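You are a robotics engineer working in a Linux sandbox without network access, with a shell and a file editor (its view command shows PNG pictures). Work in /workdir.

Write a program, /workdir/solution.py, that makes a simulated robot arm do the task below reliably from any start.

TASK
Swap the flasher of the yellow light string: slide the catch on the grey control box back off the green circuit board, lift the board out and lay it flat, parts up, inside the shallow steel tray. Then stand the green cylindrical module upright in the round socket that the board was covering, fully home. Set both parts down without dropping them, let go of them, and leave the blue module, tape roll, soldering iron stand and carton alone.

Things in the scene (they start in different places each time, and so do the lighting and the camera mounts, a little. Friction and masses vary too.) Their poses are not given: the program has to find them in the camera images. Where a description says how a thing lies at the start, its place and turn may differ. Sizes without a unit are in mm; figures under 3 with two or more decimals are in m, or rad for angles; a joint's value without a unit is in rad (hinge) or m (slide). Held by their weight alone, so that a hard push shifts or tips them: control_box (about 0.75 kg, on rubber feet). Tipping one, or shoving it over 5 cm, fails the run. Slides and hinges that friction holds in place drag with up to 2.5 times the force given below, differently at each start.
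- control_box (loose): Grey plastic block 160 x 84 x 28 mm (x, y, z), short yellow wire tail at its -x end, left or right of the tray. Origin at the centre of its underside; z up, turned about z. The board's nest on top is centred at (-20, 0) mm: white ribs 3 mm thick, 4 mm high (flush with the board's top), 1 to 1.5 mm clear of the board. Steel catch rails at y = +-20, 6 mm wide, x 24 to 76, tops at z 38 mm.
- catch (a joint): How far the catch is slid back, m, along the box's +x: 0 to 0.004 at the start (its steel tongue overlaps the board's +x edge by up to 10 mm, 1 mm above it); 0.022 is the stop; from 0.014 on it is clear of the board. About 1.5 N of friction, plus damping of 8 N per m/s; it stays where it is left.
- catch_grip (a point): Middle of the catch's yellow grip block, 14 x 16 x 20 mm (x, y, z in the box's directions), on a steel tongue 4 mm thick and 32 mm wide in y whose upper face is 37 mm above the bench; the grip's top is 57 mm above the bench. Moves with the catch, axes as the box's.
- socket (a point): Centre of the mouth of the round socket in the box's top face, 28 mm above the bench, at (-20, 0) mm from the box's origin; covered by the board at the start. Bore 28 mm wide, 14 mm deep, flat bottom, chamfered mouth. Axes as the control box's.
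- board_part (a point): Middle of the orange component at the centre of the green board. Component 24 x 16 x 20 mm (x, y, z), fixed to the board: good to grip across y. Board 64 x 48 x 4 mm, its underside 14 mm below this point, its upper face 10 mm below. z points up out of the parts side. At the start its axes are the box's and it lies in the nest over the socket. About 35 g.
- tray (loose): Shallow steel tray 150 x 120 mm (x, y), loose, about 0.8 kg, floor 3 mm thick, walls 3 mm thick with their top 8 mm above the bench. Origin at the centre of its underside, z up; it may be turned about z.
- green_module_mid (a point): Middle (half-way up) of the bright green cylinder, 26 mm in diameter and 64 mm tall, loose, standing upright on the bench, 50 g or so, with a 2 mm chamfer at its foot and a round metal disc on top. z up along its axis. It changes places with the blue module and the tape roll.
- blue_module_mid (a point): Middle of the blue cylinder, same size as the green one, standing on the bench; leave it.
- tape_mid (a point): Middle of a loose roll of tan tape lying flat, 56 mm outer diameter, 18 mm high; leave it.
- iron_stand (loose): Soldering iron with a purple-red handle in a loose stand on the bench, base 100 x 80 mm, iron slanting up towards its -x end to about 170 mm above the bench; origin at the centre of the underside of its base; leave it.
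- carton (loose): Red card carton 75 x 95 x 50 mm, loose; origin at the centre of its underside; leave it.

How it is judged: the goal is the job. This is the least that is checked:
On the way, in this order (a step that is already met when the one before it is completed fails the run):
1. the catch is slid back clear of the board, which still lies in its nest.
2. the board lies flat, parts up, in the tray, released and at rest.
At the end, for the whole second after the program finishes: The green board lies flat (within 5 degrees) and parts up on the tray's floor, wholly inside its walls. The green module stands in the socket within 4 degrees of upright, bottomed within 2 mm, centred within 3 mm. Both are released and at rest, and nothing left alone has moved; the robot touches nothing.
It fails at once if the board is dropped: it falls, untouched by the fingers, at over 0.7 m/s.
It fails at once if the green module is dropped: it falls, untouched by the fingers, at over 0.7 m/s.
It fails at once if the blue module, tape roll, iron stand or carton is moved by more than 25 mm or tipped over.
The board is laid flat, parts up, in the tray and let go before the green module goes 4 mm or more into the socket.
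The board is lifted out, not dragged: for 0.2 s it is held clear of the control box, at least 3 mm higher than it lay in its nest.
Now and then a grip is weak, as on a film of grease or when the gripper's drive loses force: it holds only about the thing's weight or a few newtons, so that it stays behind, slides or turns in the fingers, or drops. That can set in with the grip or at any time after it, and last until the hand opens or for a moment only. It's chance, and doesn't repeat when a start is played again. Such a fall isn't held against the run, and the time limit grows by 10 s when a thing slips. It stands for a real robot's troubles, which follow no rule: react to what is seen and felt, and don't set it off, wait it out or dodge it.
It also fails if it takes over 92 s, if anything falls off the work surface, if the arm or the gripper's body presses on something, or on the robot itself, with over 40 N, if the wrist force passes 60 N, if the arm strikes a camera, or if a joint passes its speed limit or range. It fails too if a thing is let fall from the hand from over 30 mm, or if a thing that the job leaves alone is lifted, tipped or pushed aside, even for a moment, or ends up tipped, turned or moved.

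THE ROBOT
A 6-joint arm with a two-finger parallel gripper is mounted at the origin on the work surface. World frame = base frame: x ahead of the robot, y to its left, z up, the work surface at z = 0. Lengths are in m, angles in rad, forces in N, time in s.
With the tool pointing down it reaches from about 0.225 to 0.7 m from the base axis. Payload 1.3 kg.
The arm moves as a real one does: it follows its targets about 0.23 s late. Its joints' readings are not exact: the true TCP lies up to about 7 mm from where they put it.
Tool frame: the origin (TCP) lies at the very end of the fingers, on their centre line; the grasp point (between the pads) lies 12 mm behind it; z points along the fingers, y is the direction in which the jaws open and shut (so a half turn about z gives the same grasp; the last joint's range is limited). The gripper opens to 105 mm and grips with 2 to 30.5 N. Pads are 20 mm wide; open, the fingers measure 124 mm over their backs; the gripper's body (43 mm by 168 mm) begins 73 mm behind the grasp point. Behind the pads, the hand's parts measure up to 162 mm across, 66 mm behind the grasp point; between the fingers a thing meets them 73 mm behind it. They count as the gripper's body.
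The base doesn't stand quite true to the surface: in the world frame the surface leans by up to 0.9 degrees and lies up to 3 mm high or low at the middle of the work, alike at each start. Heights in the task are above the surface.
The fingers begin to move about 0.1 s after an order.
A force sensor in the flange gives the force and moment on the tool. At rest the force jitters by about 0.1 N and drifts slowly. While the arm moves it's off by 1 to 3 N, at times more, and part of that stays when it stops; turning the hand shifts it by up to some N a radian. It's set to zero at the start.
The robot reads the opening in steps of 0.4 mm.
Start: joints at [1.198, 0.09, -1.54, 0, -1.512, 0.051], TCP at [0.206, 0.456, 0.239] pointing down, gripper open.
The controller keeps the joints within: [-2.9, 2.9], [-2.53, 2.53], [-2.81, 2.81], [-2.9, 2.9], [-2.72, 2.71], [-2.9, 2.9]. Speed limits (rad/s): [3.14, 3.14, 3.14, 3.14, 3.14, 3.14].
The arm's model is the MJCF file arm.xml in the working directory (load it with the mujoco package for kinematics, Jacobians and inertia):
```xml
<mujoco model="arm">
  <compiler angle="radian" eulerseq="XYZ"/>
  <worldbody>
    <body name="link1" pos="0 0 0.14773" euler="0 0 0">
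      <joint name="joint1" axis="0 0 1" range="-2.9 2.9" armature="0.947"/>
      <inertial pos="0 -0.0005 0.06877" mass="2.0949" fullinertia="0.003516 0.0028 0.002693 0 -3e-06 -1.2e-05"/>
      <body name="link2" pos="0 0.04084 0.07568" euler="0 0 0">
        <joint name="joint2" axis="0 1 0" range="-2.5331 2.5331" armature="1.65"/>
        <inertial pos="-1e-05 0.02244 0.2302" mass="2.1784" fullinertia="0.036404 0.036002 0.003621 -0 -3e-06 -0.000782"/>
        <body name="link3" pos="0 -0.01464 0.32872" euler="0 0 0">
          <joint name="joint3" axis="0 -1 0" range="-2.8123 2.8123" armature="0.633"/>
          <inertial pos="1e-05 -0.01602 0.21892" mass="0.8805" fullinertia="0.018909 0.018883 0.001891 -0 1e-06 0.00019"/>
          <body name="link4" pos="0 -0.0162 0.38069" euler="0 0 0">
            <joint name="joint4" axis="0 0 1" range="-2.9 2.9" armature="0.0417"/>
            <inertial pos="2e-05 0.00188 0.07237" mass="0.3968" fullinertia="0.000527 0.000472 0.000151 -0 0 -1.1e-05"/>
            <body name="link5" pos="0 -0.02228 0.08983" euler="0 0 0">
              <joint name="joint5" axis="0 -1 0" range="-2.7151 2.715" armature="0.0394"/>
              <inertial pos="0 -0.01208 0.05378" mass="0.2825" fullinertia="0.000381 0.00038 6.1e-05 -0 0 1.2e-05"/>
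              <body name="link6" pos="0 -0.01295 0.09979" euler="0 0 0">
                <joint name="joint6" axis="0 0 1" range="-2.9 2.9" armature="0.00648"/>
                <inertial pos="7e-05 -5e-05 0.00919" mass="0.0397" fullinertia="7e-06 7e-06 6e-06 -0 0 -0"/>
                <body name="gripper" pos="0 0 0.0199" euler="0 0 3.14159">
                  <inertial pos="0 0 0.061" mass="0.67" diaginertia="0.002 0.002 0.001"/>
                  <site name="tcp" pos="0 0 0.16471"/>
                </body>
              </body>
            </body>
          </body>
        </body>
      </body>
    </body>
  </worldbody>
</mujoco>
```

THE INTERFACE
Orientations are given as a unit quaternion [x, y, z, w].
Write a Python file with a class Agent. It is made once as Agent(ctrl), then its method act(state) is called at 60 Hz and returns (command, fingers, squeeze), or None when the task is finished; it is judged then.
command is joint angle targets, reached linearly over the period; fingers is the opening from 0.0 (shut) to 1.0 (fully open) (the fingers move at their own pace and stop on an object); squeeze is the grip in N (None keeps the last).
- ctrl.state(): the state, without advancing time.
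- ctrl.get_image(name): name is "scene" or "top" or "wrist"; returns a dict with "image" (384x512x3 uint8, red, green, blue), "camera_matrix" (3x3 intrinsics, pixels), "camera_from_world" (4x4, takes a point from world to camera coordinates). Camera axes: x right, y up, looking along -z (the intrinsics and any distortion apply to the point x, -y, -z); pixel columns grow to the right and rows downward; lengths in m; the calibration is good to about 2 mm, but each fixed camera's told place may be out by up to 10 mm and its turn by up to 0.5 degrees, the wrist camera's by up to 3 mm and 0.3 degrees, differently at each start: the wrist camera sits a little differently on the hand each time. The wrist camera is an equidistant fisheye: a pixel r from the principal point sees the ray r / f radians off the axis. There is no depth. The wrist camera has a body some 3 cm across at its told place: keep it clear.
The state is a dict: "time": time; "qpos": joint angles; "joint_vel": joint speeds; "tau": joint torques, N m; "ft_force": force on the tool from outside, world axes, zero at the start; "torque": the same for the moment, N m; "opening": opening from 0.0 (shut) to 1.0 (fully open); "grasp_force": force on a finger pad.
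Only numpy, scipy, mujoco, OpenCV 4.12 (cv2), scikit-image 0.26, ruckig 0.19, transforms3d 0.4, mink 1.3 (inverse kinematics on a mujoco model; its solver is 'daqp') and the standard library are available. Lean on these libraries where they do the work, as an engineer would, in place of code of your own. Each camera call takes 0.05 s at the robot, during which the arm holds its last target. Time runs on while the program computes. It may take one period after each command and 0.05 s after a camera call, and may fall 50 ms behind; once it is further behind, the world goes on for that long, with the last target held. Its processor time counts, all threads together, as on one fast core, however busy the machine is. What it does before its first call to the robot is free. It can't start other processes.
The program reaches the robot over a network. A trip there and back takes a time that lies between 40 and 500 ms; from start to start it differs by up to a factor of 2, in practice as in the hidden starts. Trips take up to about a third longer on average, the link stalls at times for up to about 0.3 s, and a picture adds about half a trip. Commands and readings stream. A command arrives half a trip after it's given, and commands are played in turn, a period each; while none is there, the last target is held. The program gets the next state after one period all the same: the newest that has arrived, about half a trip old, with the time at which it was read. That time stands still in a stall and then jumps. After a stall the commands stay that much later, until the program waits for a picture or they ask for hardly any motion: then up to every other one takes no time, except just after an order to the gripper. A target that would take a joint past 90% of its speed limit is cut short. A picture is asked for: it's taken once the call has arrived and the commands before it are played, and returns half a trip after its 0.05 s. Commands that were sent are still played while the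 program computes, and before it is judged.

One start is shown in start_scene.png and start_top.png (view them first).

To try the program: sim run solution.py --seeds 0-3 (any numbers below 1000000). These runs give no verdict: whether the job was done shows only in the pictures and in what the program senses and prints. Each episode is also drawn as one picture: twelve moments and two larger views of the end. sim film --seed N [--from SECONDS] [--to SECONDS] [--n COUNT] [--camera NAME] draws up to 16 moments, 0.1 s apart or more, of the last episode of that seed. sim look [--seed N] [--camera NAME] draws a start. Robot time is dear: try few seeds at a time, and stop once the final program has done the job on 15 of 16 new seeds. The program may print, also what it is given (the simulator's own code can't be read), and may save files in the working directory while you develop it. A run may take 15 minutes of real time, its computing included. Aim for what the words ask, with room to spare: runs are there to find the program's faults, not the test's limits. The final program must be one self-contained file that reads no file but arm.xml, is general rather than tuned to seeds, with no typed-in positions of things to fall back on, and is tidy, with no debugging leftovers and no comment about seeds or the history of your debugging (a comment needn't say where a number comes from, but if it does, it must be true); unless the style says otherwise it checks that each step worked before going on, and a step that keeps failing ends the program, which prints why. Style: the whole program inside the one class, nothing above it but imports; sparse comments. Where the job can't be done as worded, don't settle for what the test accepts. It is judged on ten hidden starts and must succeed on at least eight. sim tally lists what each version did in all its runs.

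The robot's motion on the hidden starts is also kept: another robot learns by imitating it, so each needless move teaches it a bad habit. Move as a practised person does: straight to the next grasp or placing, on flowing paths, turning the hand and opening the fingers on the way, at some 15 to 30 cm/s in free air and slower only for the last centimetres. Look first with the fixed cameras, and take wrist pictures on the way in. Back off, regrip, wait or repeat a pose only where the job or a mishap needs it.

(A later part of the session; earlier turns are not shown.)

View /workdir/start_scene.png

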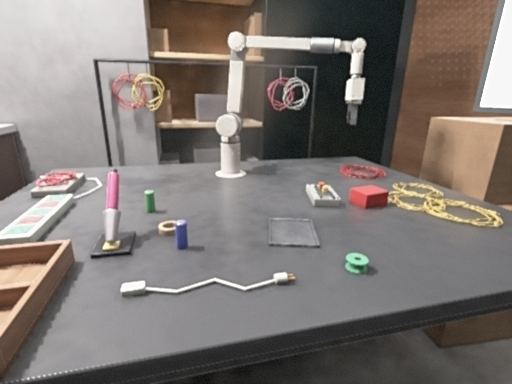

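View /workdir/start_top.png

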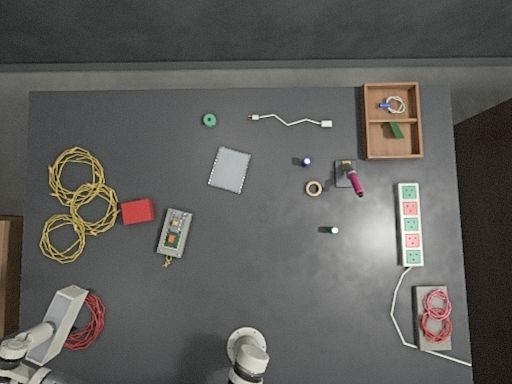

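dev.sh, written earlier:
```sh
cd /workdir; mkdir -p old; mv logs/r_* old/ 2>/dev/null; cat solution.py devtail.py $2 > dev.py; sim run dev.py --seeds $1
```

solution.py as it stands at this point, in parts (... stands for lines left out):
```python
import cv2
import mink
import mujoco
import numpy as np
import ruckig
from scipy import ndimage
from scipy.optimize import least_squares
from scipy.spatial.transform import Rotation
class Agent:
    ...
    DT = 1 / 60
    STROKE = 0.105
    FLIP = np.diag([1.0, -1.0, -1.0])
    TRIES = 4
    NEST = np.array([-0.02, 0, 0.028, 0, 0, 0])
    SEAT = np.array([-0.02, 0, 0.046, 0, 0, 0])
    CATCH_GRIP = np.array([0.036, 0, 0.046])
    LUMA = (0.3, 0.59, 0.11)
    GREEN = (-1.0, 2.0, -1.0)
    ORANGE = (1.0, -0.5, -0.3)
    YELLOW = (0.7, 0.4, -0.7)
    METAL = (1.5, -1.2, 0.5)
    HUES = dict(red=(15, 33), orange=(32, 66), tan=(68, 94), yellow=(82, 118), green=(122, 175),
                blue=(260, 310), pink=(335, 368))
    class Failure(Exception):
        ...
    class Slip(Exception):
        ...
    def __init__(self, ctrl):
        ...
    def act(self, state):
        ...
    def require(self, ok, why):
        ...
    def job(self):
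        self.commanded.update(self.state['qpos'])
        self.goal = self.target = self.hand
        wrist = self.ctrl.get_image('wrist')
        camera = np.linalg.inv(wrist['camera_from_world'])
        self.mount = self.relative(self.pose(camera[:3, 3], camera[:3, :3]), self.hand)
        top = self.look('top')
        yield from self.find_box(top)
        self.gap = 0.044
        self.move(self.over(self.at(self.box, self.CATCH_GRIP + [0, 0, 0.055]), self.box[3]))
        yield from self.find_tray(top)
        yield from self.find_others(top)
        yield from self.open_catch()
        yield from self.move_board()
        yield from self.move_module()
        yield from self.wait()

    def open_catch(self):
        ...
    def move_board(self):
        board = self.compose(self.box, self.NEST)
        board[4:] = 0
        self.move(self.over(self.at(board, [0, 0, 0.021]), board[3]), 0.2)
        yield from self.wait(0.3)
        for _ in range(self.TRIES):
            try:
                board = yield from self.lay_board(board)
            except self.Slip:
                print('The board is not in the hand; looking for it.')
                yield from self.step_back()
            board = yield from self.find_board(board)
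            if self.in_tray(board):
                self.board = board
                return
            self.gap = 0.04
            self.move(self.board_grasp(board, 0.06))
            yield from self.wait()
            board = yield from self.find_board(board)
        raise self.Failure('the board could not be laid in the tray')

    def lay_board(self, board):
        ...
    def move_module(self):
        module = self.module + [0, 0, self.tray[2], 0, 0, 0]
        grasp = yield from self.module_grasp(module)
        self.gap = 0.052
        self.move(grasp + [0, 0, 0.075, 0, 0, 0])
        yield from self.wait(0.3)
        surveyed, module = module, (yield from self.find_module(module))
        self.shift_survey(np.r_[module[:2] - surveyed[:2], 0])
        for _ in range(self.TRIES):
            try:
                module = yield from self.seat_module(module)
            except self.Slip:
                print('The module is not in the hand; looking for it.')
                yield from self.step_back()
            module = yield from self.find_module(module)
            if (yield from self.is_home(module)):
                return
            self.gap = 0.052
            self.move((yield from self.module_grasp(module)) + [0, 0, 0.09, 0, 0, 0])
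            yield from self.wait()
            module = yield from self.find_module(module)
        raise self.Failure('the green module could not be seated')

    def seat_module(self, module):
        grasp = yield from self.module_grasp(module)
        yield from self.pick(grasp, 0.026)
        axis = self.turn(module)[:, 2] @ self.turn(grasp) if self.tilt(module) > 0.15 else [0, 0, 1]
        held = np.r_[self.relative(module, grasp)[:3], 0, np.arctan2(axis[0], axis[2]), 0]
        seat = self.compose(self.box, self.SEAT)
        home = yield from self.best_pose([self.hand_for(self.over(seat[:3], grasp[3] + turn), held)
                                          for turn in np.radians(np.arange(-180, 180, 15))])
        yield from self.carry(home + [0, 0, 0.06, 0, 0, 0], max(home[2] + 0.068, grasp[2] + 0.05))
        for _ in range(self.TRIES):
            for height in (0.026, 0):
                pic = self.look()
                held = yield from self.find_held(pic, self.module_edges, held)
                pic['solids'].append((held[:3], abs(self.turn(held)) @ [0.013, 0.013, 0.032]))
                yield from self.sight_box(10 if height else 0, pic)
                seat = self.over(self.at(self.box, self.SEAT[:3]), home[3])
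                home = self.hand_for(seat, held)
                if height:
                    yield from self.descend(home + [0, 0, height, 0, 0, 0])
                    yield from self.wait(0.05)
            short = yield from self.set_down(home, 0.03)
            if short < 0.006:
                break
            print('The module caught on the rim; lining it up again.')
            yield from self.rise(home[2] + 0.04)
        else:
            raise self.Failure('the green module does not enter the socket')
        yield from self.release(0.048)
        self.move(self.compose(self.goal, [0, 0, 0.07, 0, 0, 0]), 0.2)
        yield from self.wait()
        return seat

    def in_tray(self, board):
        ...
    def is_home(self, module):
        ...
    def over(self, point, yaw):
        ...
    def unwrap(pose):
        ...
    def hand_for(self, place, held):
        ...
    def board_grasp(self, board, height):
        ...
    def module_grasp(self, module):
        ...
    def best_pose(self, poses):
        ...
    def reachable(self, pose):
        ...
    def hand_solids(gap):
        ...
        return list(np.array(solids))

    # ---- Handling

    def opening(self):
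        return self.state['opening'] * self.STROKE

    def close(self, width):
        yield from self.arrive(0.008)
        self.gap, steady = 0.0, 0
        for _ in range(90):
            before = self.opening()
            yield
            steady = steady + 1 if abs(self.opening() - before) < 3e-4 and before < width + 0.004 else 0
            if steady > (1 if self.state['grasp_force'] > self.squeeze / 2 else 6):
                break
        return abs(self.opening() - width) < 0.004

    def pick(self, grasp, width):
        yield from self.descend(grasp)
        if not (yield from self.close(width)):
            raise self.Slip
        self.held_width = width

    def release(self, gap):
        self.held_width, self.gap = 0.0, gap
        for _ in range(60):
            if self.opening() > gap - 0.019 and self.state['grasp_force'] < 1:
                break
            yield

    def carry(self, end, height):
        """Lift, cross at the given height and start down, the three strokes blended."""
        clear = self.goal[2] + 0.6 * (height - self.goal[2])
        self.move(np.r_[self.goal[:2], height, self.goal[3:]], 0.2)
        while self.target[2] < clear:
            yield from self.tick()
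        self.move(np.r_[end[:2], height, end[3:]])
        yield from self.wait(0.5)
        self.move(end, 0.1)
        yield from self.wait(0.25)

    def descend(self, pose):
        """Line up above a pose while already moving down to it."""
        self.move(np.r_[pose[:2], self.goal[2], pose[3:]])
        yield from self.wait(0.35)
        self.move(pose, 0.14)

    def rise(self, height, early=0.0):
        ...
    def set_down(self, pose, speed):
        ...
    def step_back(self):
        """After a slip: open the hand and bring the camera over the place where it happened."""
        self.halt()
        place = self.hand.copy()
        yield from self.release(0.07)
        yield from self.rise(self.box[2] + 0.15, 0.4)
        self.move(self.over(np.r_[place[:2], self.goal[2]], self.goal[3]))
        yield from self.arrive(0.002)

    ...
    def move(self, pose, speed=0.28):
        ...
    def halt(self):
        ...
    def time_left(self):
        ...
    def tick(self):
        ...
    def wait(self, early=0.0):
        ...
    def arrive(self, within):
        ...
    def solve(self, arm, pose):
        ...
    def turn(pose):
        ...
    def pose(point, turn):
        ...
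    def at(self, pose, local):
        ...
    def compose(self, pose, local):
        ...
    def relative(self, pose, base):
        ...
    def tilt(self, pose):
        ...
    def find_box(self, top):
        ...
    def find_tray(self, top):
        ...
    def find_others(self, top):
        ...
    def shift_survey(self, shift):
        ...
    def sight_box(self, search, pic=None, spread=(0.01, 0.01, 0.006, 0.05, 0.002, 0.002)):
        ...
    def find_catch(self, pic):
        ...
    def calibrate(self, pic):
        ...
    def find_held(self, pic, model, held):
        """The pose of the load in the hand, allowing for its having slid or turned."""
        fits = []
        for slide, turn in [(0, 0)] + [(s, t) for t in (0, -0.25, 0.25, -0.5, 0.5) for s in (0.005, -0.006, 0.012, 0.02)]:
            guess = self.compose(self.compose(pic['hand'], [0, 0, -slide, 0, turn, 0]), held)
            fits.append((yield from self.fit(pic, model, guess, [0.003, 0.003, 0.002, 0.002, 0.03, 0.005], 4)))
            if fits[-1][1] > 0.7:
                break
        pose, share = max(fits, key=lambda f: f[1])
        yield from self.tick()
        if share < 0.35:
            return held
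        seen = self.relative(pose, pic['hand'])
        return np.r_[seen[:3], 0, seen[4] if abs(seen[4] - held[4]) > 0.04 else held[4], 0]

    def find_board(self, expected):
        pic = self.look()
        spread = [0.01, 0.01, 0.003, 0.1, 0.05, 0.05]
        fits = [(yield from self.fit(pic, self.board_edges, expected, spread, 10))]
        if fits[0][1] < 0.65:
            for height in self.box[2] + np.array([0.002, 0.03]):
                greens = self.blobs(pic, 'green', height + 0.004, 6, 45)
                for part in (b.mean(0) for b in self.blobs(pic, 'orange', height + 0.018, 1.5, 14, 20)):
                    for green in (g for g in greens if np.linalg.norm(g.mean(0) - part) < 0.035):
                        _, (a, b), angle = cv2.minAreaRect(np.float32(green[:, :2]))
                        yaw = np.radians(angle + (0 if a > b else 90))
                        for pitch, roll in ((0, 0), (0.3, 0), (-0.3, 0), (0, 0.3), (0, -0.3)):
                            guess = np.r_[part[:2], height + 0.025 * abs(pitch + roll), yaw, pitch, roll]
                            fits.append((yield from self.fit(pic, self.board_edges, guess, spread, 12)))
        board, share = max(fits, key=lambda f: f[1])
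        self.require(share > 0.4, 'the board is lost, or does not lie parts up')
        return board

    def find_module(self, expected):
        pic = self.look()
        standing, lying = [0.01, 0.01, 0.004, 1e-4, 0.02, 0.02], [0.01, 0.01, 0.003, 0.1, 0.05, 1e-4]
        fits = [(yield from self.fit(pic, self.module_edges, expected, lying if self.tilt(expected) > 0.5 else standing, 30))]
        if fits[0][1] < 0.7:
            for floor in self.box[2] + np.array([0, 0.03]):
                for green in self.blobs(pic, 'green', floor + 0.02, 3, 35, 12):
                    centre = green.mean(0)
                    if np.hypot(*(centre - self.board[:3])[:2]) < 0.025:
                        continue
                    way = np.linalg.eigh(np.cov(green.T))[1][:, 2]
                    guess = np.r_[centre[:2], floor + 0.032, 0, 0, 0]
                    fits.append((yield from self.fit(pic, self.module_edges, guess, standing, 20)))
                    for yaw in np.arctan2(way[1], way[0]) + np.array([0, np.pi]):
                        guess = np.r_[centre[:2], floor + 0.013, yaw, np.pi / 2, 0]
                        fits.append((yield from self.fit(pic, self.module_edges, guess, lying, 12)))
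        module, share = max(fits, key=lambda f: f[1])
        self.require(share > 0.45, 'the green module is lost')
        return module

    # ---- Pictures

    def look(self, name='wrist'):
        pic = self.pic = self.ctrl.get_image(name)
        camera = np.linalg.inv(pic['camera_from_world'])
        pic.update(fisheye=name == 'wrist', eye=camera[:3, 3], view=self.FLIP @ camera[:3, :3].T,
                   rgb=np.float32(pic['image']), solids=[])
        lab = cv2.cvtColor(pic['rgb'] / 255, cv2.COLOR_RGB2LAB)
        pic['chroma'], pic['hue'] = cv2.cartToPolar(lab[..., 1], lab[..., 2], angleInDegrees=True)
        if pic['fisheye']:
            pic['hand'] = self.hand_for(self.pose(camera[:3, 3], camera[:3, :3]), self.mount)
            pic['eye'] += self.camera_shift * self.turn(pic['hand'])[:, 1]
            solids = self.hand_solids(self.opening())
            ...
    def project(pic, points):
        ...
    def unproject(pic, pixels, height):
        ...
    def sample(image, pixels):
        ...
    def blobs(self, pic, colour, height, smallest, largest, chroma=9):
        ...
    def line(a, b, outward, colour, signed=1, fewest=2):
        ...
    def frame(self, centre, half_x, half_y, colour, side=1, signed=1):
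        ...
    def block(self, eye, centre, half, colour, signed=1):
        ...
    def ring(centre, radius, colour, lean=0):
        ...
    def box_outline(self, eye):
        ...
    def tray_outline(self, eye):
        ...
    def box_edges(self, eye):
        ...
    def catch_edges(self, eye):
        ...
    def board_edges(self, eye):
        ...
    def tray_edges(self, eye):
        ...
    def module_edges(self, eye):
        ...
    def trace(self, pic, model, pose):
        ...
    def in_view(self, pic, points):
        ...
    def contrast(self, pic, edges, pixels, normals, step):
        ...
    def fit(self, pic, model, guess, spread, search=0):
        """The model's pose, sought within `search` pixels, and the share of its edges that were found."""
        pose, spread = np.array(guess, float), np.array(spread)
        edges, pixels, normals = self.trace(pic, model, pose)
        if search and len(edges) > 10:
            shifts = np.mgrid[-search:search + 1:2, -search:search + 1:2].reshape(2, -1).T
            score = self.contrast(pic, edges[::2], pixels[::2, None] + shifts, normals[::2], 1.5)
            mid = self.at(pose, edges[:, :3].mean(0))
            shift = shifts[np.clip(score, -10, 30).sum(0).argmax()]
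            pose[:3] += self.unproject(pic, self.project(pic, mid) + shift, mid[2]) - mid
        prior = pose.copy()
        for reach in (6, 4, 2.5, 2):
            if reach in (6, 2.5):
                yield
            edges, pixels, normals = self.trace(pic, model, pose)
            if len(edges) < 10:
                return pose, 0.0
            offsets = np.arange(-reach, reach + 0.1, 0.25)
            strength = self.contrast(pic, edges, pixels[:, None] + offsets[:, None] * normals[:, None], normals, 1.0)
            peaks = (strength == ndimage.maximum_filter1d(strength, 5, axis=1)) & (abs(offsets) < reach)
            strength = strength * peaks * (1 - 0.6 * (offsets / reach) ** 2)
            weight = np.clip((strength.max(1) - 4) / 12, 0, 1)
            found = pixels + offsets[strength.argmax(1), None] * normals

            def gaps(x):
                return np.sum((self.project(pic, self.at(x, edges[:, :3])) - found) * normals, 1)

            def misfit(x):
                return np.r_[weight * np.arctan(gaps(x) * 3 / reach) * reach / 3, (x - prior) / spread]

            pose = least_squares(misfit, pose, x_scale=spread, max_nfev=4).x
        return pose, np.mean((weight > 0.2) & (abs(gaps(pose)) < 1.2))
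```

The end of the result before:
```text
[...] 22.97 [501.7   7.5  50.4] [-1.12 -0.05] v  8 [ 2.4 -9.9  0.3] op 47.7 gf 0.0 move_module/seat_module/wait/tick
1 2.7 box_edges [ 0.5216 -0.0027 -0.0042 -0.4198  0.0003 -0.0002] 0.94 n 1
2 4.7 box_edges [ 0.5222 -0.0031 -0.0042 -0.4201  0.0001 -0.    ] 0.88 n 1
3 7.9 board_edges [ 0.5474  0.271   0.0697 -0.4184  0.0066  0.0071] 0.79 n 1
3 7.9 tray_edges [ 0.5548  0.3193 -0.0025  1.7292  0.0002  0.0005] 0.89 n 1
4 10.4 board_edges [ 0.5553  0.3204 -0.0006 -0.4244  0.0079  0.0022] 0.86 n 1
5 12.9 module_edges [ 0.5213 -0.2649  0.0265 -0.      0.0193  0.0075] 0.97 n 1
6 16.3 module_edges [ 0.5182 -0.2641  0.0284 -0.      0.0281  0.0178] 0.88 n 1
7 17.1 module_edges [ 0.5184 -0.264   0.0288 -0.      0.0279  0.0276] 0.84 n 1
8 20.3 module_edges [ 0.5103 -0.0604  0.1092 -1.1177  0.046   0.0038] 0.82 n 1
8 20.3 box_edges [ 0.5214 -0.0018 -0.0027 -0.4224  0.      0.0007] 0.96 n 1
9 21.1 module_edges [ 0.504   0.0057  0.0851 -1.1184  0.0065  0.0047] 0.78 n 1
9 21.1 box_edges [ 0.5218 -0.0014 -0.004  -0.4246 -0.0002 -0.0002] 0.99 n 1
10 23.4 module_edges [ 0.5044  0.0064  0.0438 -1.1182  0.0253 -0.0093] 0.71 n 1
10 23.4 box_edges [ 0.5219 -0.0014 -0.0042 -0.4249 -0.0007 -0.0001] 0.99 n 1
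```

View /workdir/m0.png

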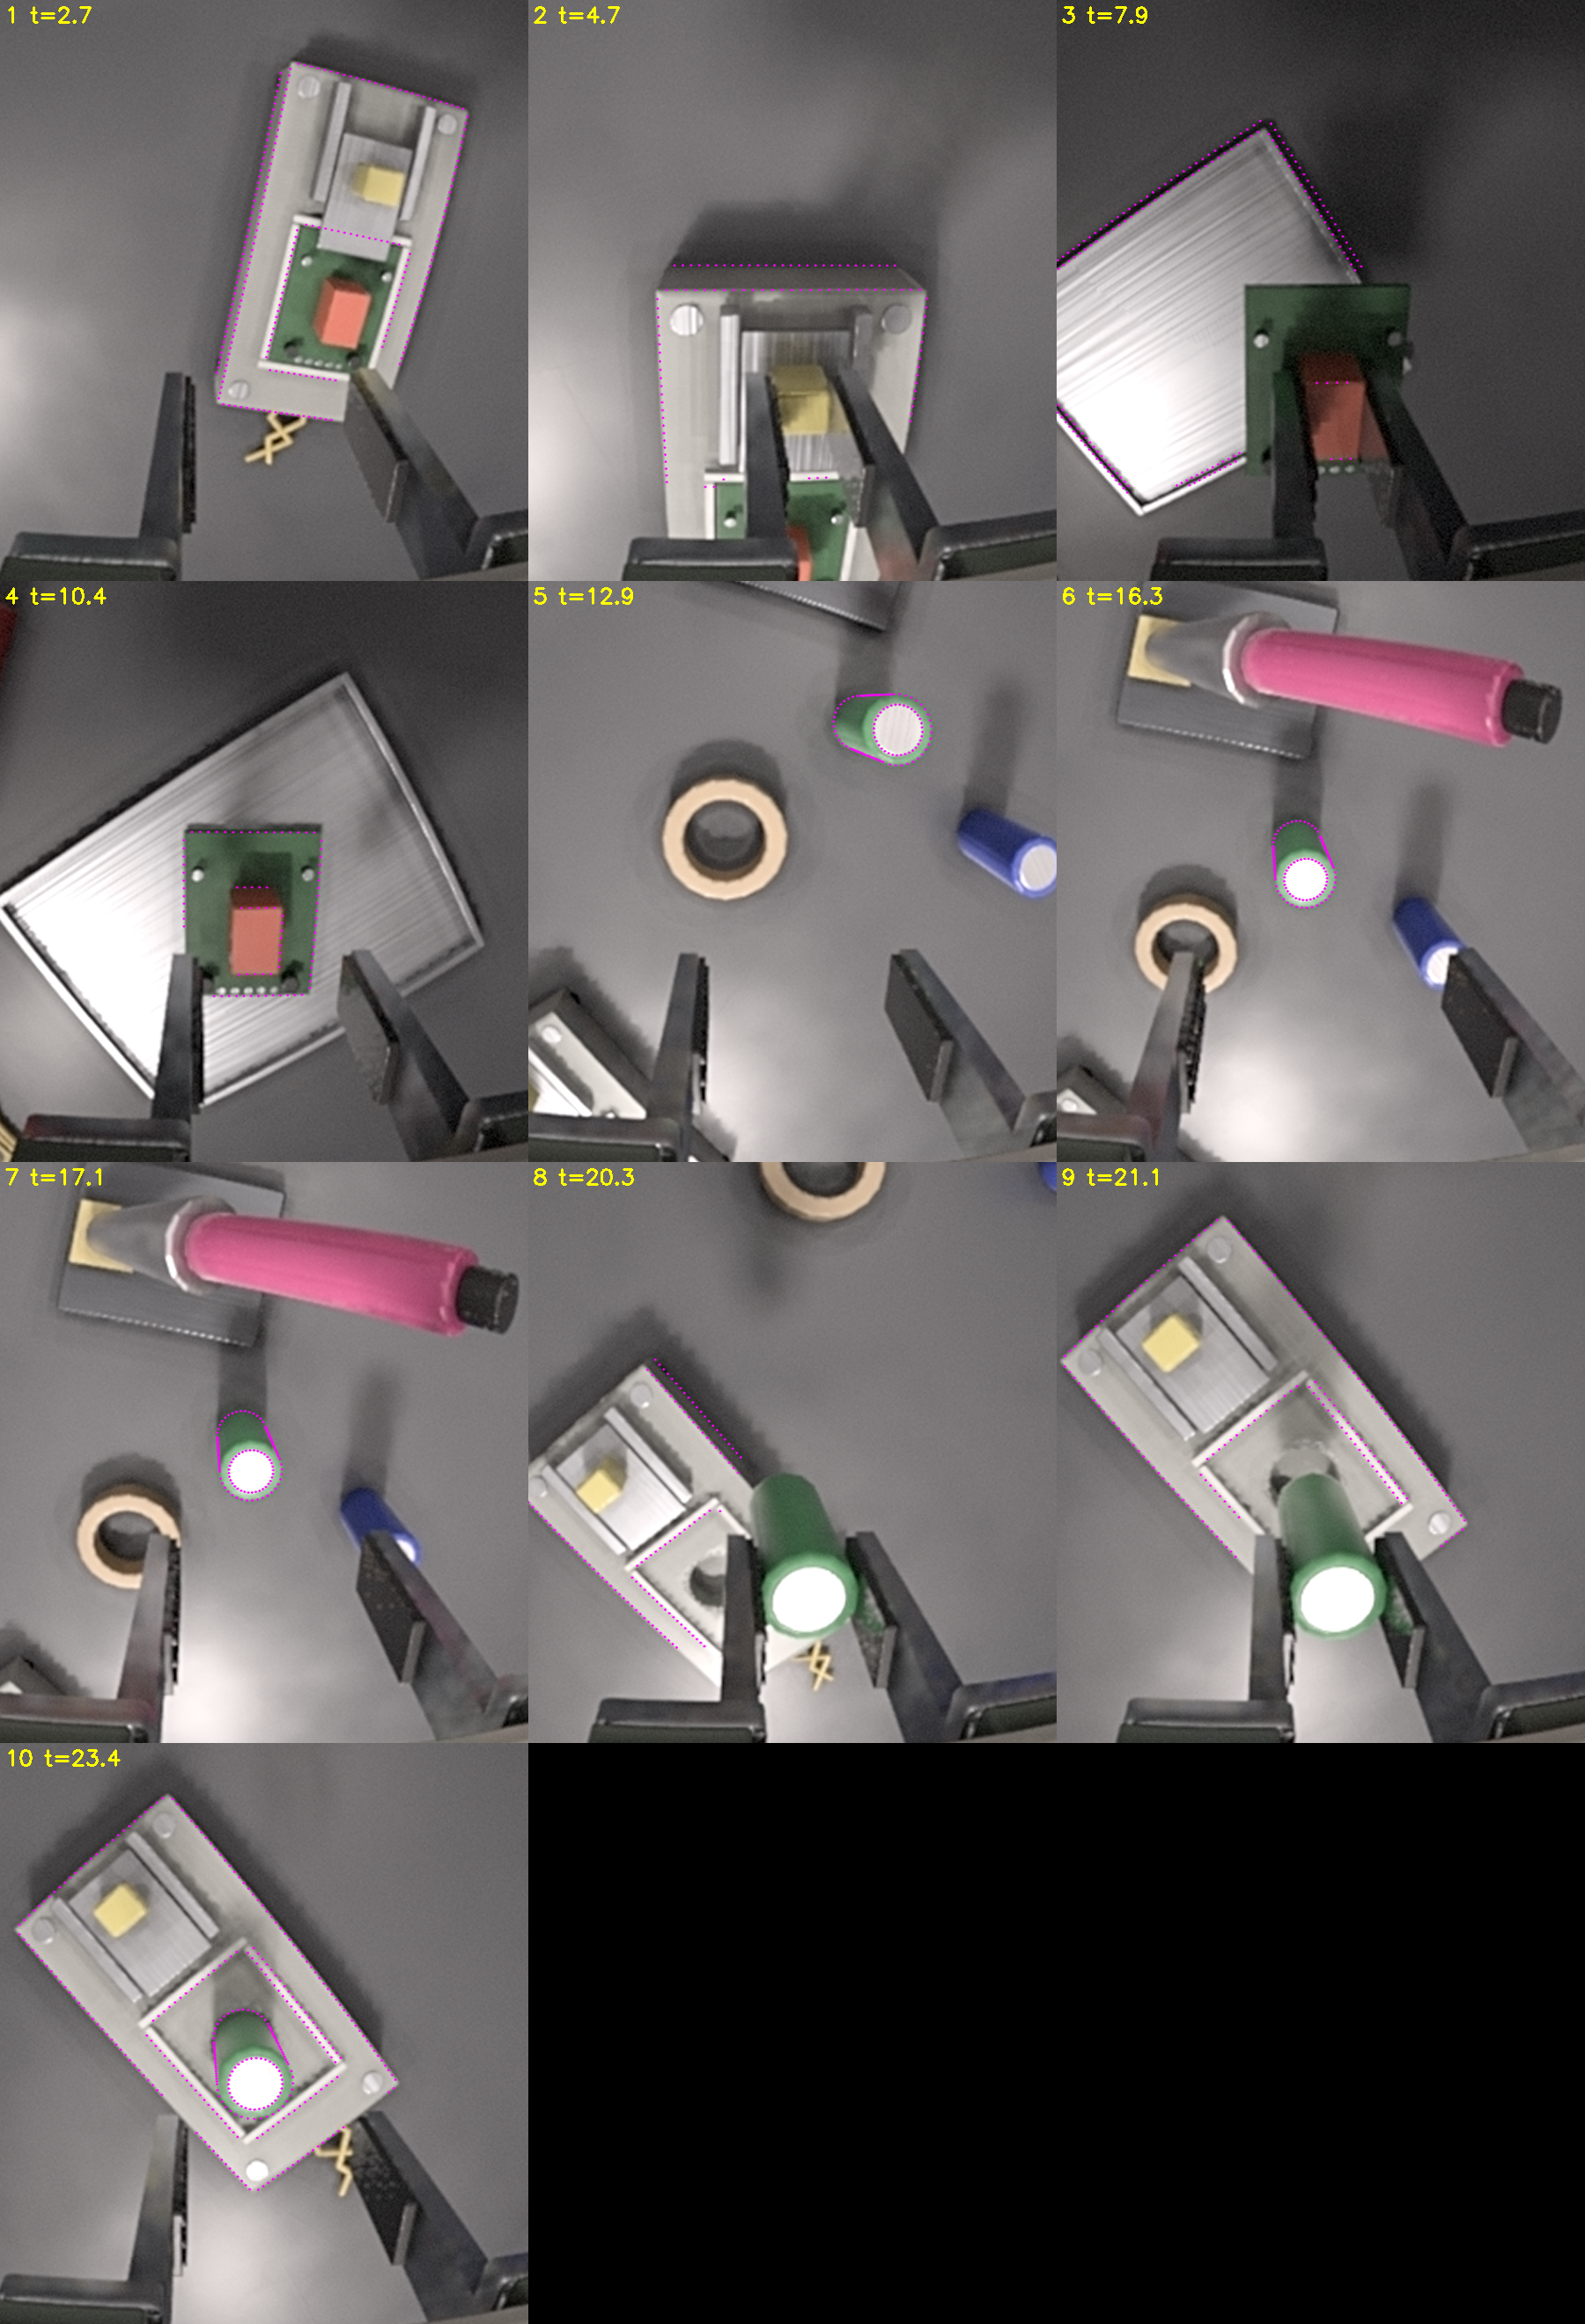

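```bash
cd /workdir; cat > ed.py <<'E'
class Ed:
    def __init__(s,f='solution.py'): s.f=f;s.s=open(f).read()
    def rep(s,a,b):
        assert s.s.count(a)>=1,a
        s.s=s.s.replace(a,b)
    def between(s,a,b,new):
        i=s.s.index(a);j=s.s.index(b,i);s.s=s.s[:i]+new+s.s[j:]
    def save(s): open(s.f,'w').write(s.s)
E
cat > p2.py <<'E'
from ed import Ed
e=Ed()
e.between("    def close(","    def carry",'''    def close(self, width):
        """Grip, and take a fresh hold if the grip is felt to be weak. True if the width is the expected one."""
        yield from self.arrive(0.008)
        for attempt in range(self.TRIES):
            if attempt:
                print('The grip is weak; taking hold again.')
                yield from self.release(width + 0.016, 0.01)
            self.gap, steady = 0.0, 0
            for _ in range(90):
                before = self.opening()
                yield
                firm = self.state['grasp_force'] > self.squeeze / 2
                steady = steady + 1 if abs(self.opening() - before) < 3e-4 and before < width + 0.004 else 0
                if steady > (1 if firm else 12):
                    break
            if abs(self.opening() - width) > 0.004:
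                return False
            if firm:
                return True
        raise self.Failure('the gripper stays weak')

    def pick(self, grasp, width):
        yield from self.descend(grasp)
        if not (yield from self.close(width)):
            raise self.Slip
        self.held_width = width

    def release(self, gap, by=0.002):
        self.held_width, self.gap = 0.0, gap
        free = min(self.opening() + by, gap - 0.002)
        for _ in range(60):
            if self.opening() > free:
                return
            yield
        raise self.Failure('the fingers do not open')

''')
e.rep("yield from self.release(0.07)","yield from self.release(max(0.052, self.opening() + 0.01))")
e.rep("""            self.gap = 0.04
            self.move(self.board_grasp(board, 0.06))
            yield from self.wait()
            board = yield from self.find_board(board)
""","""            self.gap = 0.04
            self.move(self.board_grasp(board, 0.075))
            yield from self.wait(0.1)
            board = yield from self.find_board(board)
""")
e.rep("""+ [0, 0, 0.09, 0, 0, 0])
            yield from self.wait()""","""+ [0, 0, 0.08, 0, 0, 0])
            yield from self.wait(0.1)""")
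e.between("    def find_board","    # ---- Pictures",'''    def find_board(self, expected):
        spread = [0.01, 0.01, 0.003, 0.1, 0.05, 0.05]
        return (yield from self.find('board', self.board_edges, (expected, spread, 10), self.board_guesses))

    def find_module(self, expected):
        spread = self.LYING if self.tilt(expected) > 0.5 else self.STANDING
        return (yield from self.find('green module', self.module_edges, (expected, spread, 30), self.module_guesses))

    def find(self, name, model, expected, guesses):
        """Fit a part where it is expected, else wherever its colours show, else from higher up."""
        for attempt in range(3):
            if attempt:
                self.gap = 0.07
                yield from self.rise(self.box[2] + 0.1 + 0.05 * attempt)
                yield from self.arrive(0.003)
            pic = self.look()
            fits = [(yield from self.fit(pic, model, *expected))]
            if fits[0][1] < 0.7:
                for guess in guesses(pic):
                    fits.append((yield from self.fit(pic, model, *guess)))
            pose, share = max(fits, key=lambda f: f[1])
            if share > 0.6 - 0.07 * attempt:
                return pose
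        raise self.Failure(f'the {name} is lost, or lies so that it cannot be taken')

    def board_guesses(self, pic):
        for floor in self.box[2] + np.array([0.002, 0.03]):
            greens = self.blobs(pic, 'green', floor + 0.004, 6, 45)
            for part in (b.mean(0) for b in self.blobs(pic, 'orange', floor + 0.018, 1.5, 14, 20)):
                for green in (g for g in greens if np.linalg.norm(g.mean(0) - part) < 0.035):
                    _, (a, b), angle = cv2.minAreaRect(np.float32(green[:, :2]))
                    yaw = np.radians(angle + (0 if a > b else 90))
                    for pitch, roll in ((0, 0), (0.3, 0), (-0.3, 0), (0, 0.3), (0, -0.3)):
                        guess = np.r_[part[:2], floor + 0.025 * abs(pitch + roll), yaw, pitch, roll]
                        yield guess, [0.01, 0.01, 0.003, 0.1, 0.05, 0.05], 12

    def module_guesses(self, pic):
        for floor in self.box[2] + np.array([0, 0.03]):
            for green in self.blobs(pic, 'green', floor + 0.02, 3, 35, 12):
                centre, way = green.mean(0), np.linalg.eigh(np.cov(green.T))[1][:, 2]
                if np.hypot(*(centre - self.board[:3])[:2]) > 0.025:
                    yield np.r_[centre[:2], floor + 0.032, 0, 0, 0], self.STANDING, 20
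                    for yaw in np.arctan2(way[1], way[0]) + np.array([0, np.pi]):
                        yield np.r_[centre[:2], floor + 0.013, yaw, np.pi / 2, 0], self.LYING, 12

''')
e.rep("    LUMA =","    STANDING = (0.01, 0.01, 0.004, 1e-4, 0.01, 0.01)\n    LYING = (0.01, 0.01, 0.003, 0.1, 0.05, 1e-4)\n\n    LUMA =")
e.rep("        return pose, np.mean((weight > 0.2) & (abs(gaps(pose)) < 1.2))","        whole = len(model((pic['eye'] - pose[:3]) @ self.turn(pose)))\n        return pose, np.sum((weight > 0.2) & (abs(gaps(pose)) < 1.2)) / max(len(edges), 0.3 * whole)")
e.rep("""        seen = self.relative(pose, pic['hand'])
        return np.r_[seen[:3], 0, seen[4] if abs(seen[4] - held[4]) > 0.04 else held[4], 0]""","""        seen = self.relative(pose, pic['hand'])
        return np.r_[seen[:3], 0, seen[4] if abs(seen[4] - held[4]) > 0.08 else held[4], 0]""")
e.rep("short < 0.006","short < 0.0075")
e.save()
E
python p2.py; bash dev.sh 4-11 | grep -v drawn
```

```text
seed 4: ran (21.62 s, 0.07 s of it while the program computed)
  peaks (forces smoothed over 0.04 s; joint_speed as a share of its limit): {'wrist_N': 8.04, 'joint_speed': 0.22}
  printed:
    2.9 catch 2.0 box share 0.89 shift 0.0000
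    5.3 catch 18.0 box share 0.72 shift -0.0004
    8.4 held [-0.0016 -0.0006 -0.0099  0.      0.      0.    ] share 0.85
    10.1 set_down short -3.1 mm
    16.7 held [-0.0001  0.0002 -0.0084  0.      0.      0.    ] share 0.94
    17.4 held [-0.0006  0.     -0.0094  0.      0.      0.    ] share 0.84
    18.9 set_down short 1.4 mm
    home True [-0.0017 -0.0003 -0.0032  0.36    0.0031  0.0012]
    Done: the board lies in the tray and the green module is home.
    log 396681
seed 5: ran (20.34 s, 0.07 s of it while the program computed)
  peaks (forces smoothed over 0.04 s; joint_speed as a share of its limit): {'wrist_N': 7.19, 'joint_speed': 0.2}
  printed:
    2.4 catch 1.5 box share 0.85 shift 0.0000
    4.5 catch 18.0 box share 0.86 shift 0.0003
    7.4 held [-0.0021 -0.0003 -0.0111  0.      0.      0.    ] share 0.92
    9.1 set_down short -3.1 mm
    15.6 held [-0.0008  0.0005 -0.0101  0.      0.      0.    ] share 0.97
    16.2 held [-0.0013  0.0002 -0.0111  0.      0.      0.    ] share 0.90
    17.9 set_down short 0.1 mm
    home True [ 0.0008  0.0005  0.0005 -0.0013  0.0039 -0.0011]
    Done: the board lies in the tray and the green module is home.
    log 395911
seed 6: ran (26.46 s, 0.06 s of it while the program computed)
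  peaks (forces smoothed over 0.04 s; joint_speed as a share of its limit): {'wrist_N': 10.35, 'joint_speed': 0.21}
  printed:
    3.0 catch 3.5 box share 0.85 shift 0.0000
    5.1 catch 17.5 box share 0.70 shift 0.0003
    8.1 held [-0.0013 -0.0007 -0.011   0.      0.      0.    ] share 0.87
    9.5 set_down short -0.7 mm
    15.3 held [ 0.0003  0.0001 -0.0048  0.      0.      0.    ] share 0.97
    16.1 held [ 0.0006  0.0001 -0.0044  0.      0.      0.    ] share 0.78
    17.4 set_down short 3.8 mm
    home False [ 0.003   0.0001  0.0066  0.1006 -0.0009 -0.0007]
    22.1 held [ 0.0011  0.0004 -0.0055  0.      0.      0.    ] share 0.79
    22.8 held [ 0.001   0.0004 -0.0057  0.      0.      0.    ] share 0.74
    24.0 set_down short 5.3 mm
    home True [ 0.0012 -0.0011  0.0027 -0.1726  0.0036 -0.0019]
    Done: the board lies in the tray and the green module is home.
    log 403554
seed 7: ran (30.57 s, 0.07 s of it while the program computed)
  peaks (forces smoothed over 0.04 s; joint_speed as a share of its limit): {'wrist_N': 9.54, 'joint_speed': 0.19}
  printed:
    2.0 catch 0.0 box share 0.89 shift 0.0000
    4.1 catch 20.0 box share 0.76 shift -0.0010
    The board is not in the hand; looking for it.
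    11.3 held [ 0.0003 -0.0001 -0.0106  0.      0.      0.    ] share 0.90
    13.2 set_down short -3.1 mm
    19.4 held [-0.0002  0.0002 -0.0053  0.      0.      0.    ] share 0.96
    20.2 held [-0.0006  0.0002 -0.006   0.      0.      0.    ] share 0.96
    21.8 set_down short -0.5 mm
    home False [-0.0019 -0.0003 -0.0051 -0.0036  0.0189 -0.0064]
    25.6 held [ 0.0012  0.0001 -0.0036  0.      0.      0.    ] share 0.96
    26.3 held [ 0.0013  0.0001 -0.0033  0.      0.      0.    ] share 0.97
    28.1 set_down short -1.0 mm
    home True [-0.0008  0.0001 -0.0035 -0.0112  0.0162 -0.0018]
    Done: the board lies in the tray and the green module is home.
    log 409897
seed 8: ran (26.94 s, 0.06 s of it while the program computed)
  peaks (forces smoothed over 0.04 s; joint_speed as a share of its limit): {'wrist_N': 7.37, 'joint_speed': 0.22}
  printed:
    2.9 catch 1.0 box share 0.92 shift 0.0000
    4.9 catch 18.0 box share 0.77 shift -0.0015
    7.7 held [ 0.0001 -0.0007 -0.0105  0.      0.      0.    ] share 0.82
    8.8 set_down short 3.0 mm
    15.3 held [ 0.0011  0.     -0.0059  0.      0.      0.    ] share 0.96
    16.0 held [ 0.0012 -0.0001 -0.0061  0.      0.      0.    ] share 0.90
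    17.4 set_down short 2.7 mm
    home False [ 0.0027  0.0003  0.006  -0.2682 -0.0017 -0.0003]
    21.5 held [ 0.0019  0.     -0.0071  0.      0.      0.    ] share 0.92
    22.2 held [ 0.0015 -0.     -0.0079  0.      0.      0.    ] share 0.89
    24.2 set_down short -3.1 mm
    home True [ 0.002  -0.0006  0.0023 -0.0025  0.0032 -0.0007]
    Done: the board lies in the tray and the green module is home.
    log 435003
seed 9: ran (21.02 s, 0.07 s of it while the program computed)
  peaks (forces smoothed over 0.04 s; joint_speed as a share of its limit): {'wrist_N': 8.74, 'joint_speed': 0.26}
  printed:
    2.8 catch 3.0 box share 0.94 shift 0.0000
    4.8 catch 17.5 box share 0.89 shift 0.0007
    7.8 held [-0.0018 -0.0005 -0.0107  0.      0.      0.    ] share 0.84
    9.4 set_down short -3.1 mm
    16.4 held [-0.0001  0.0003 -0.0076  0.      0.      0.    ] share 0.96
    17.1 held [-0.0002 -0.0001 -0.0082  0.      0.      0.    ] share 0.88
    18.6 set_down short 1.8 mm
    home True [-0.0001 -0.0003  0.0004  0.0056  0.0049 -0.0035]
    Done: the board lies in the tray and the green module is home.
    log 422003
seed 10: ran (28.87 s, 0.06 s of it while the program computed)
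  peaks (forces smoothed over 0.04 s; joint_speed as a share of its limit): {'wrist_N': 8.09, 'joint_speed': 0.25}
  printed:
    3.4 catch 2.5 box share 0.88 shift 0.0000
    5.5 catch 17.0 box share 0.68 shift -0.0023
    8.9 held [-0.0016 -0.0006 -0.0102  0.      0.      0.    ] share 0.77
    10.4 set_down short -1.3 mm
    The module is not in the hand; looking for it.
    home False [ 0.0271 -0.1565 -0.0114  0.2957  0.0204  0.0031]
    The module is not in the hand; looking for it.
    home False [ 0.0237 -0.1563 -0.0102  0.2957  0.0301  0.0038]
    24.3 held [ 0.0003  0.0006 -0.009   0.      0.      0.    ] share 0.97
    25.0 held [ 0.      0.0004 -0.0098  0.      0.      0.    ] share 0.92
    26.4 set_down short 2.9 mm
    home True [ 0.0007 -0.0001  0.0022  0.3457  0.0031  0.0005]
    Done: the board lies in the tray and the green module is home.
    log 437343
seed 11: ran (22.2 s, 0.05 s of it while the program computed)
  peaks (forces smoothed over 0.04 s; joint_speed as a share of its limit): {'wrist_N': 7.78, 'joint_speed': 0.31}
  printed:
    2.5 catch 2.5 box share 0.68 shift 0.0000
    4.5 catch 19.0 box share 0.76 shift 0.0009
    7.4 held [-0.003  -0.0001 -0.0142  0.      0.      0.    ] share 0.91
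    9.0 set_down short -3.1 mm
    17.6 held [-0.0001  0.0005 -0.0075  0.      0.      0.    ] share 0.94
    18.3 held [-0.0005  0.0004 -0.0081  0.      0.      0.    ] share 0.96
    19.8 set_down short 1.6 mm
    home True [ 0.0006  0.0002  0.0001 -0.3531  0.0028 -0.0034]
    Done: the board lies in the tray and the green module is home.
    log 434076
8 run
```

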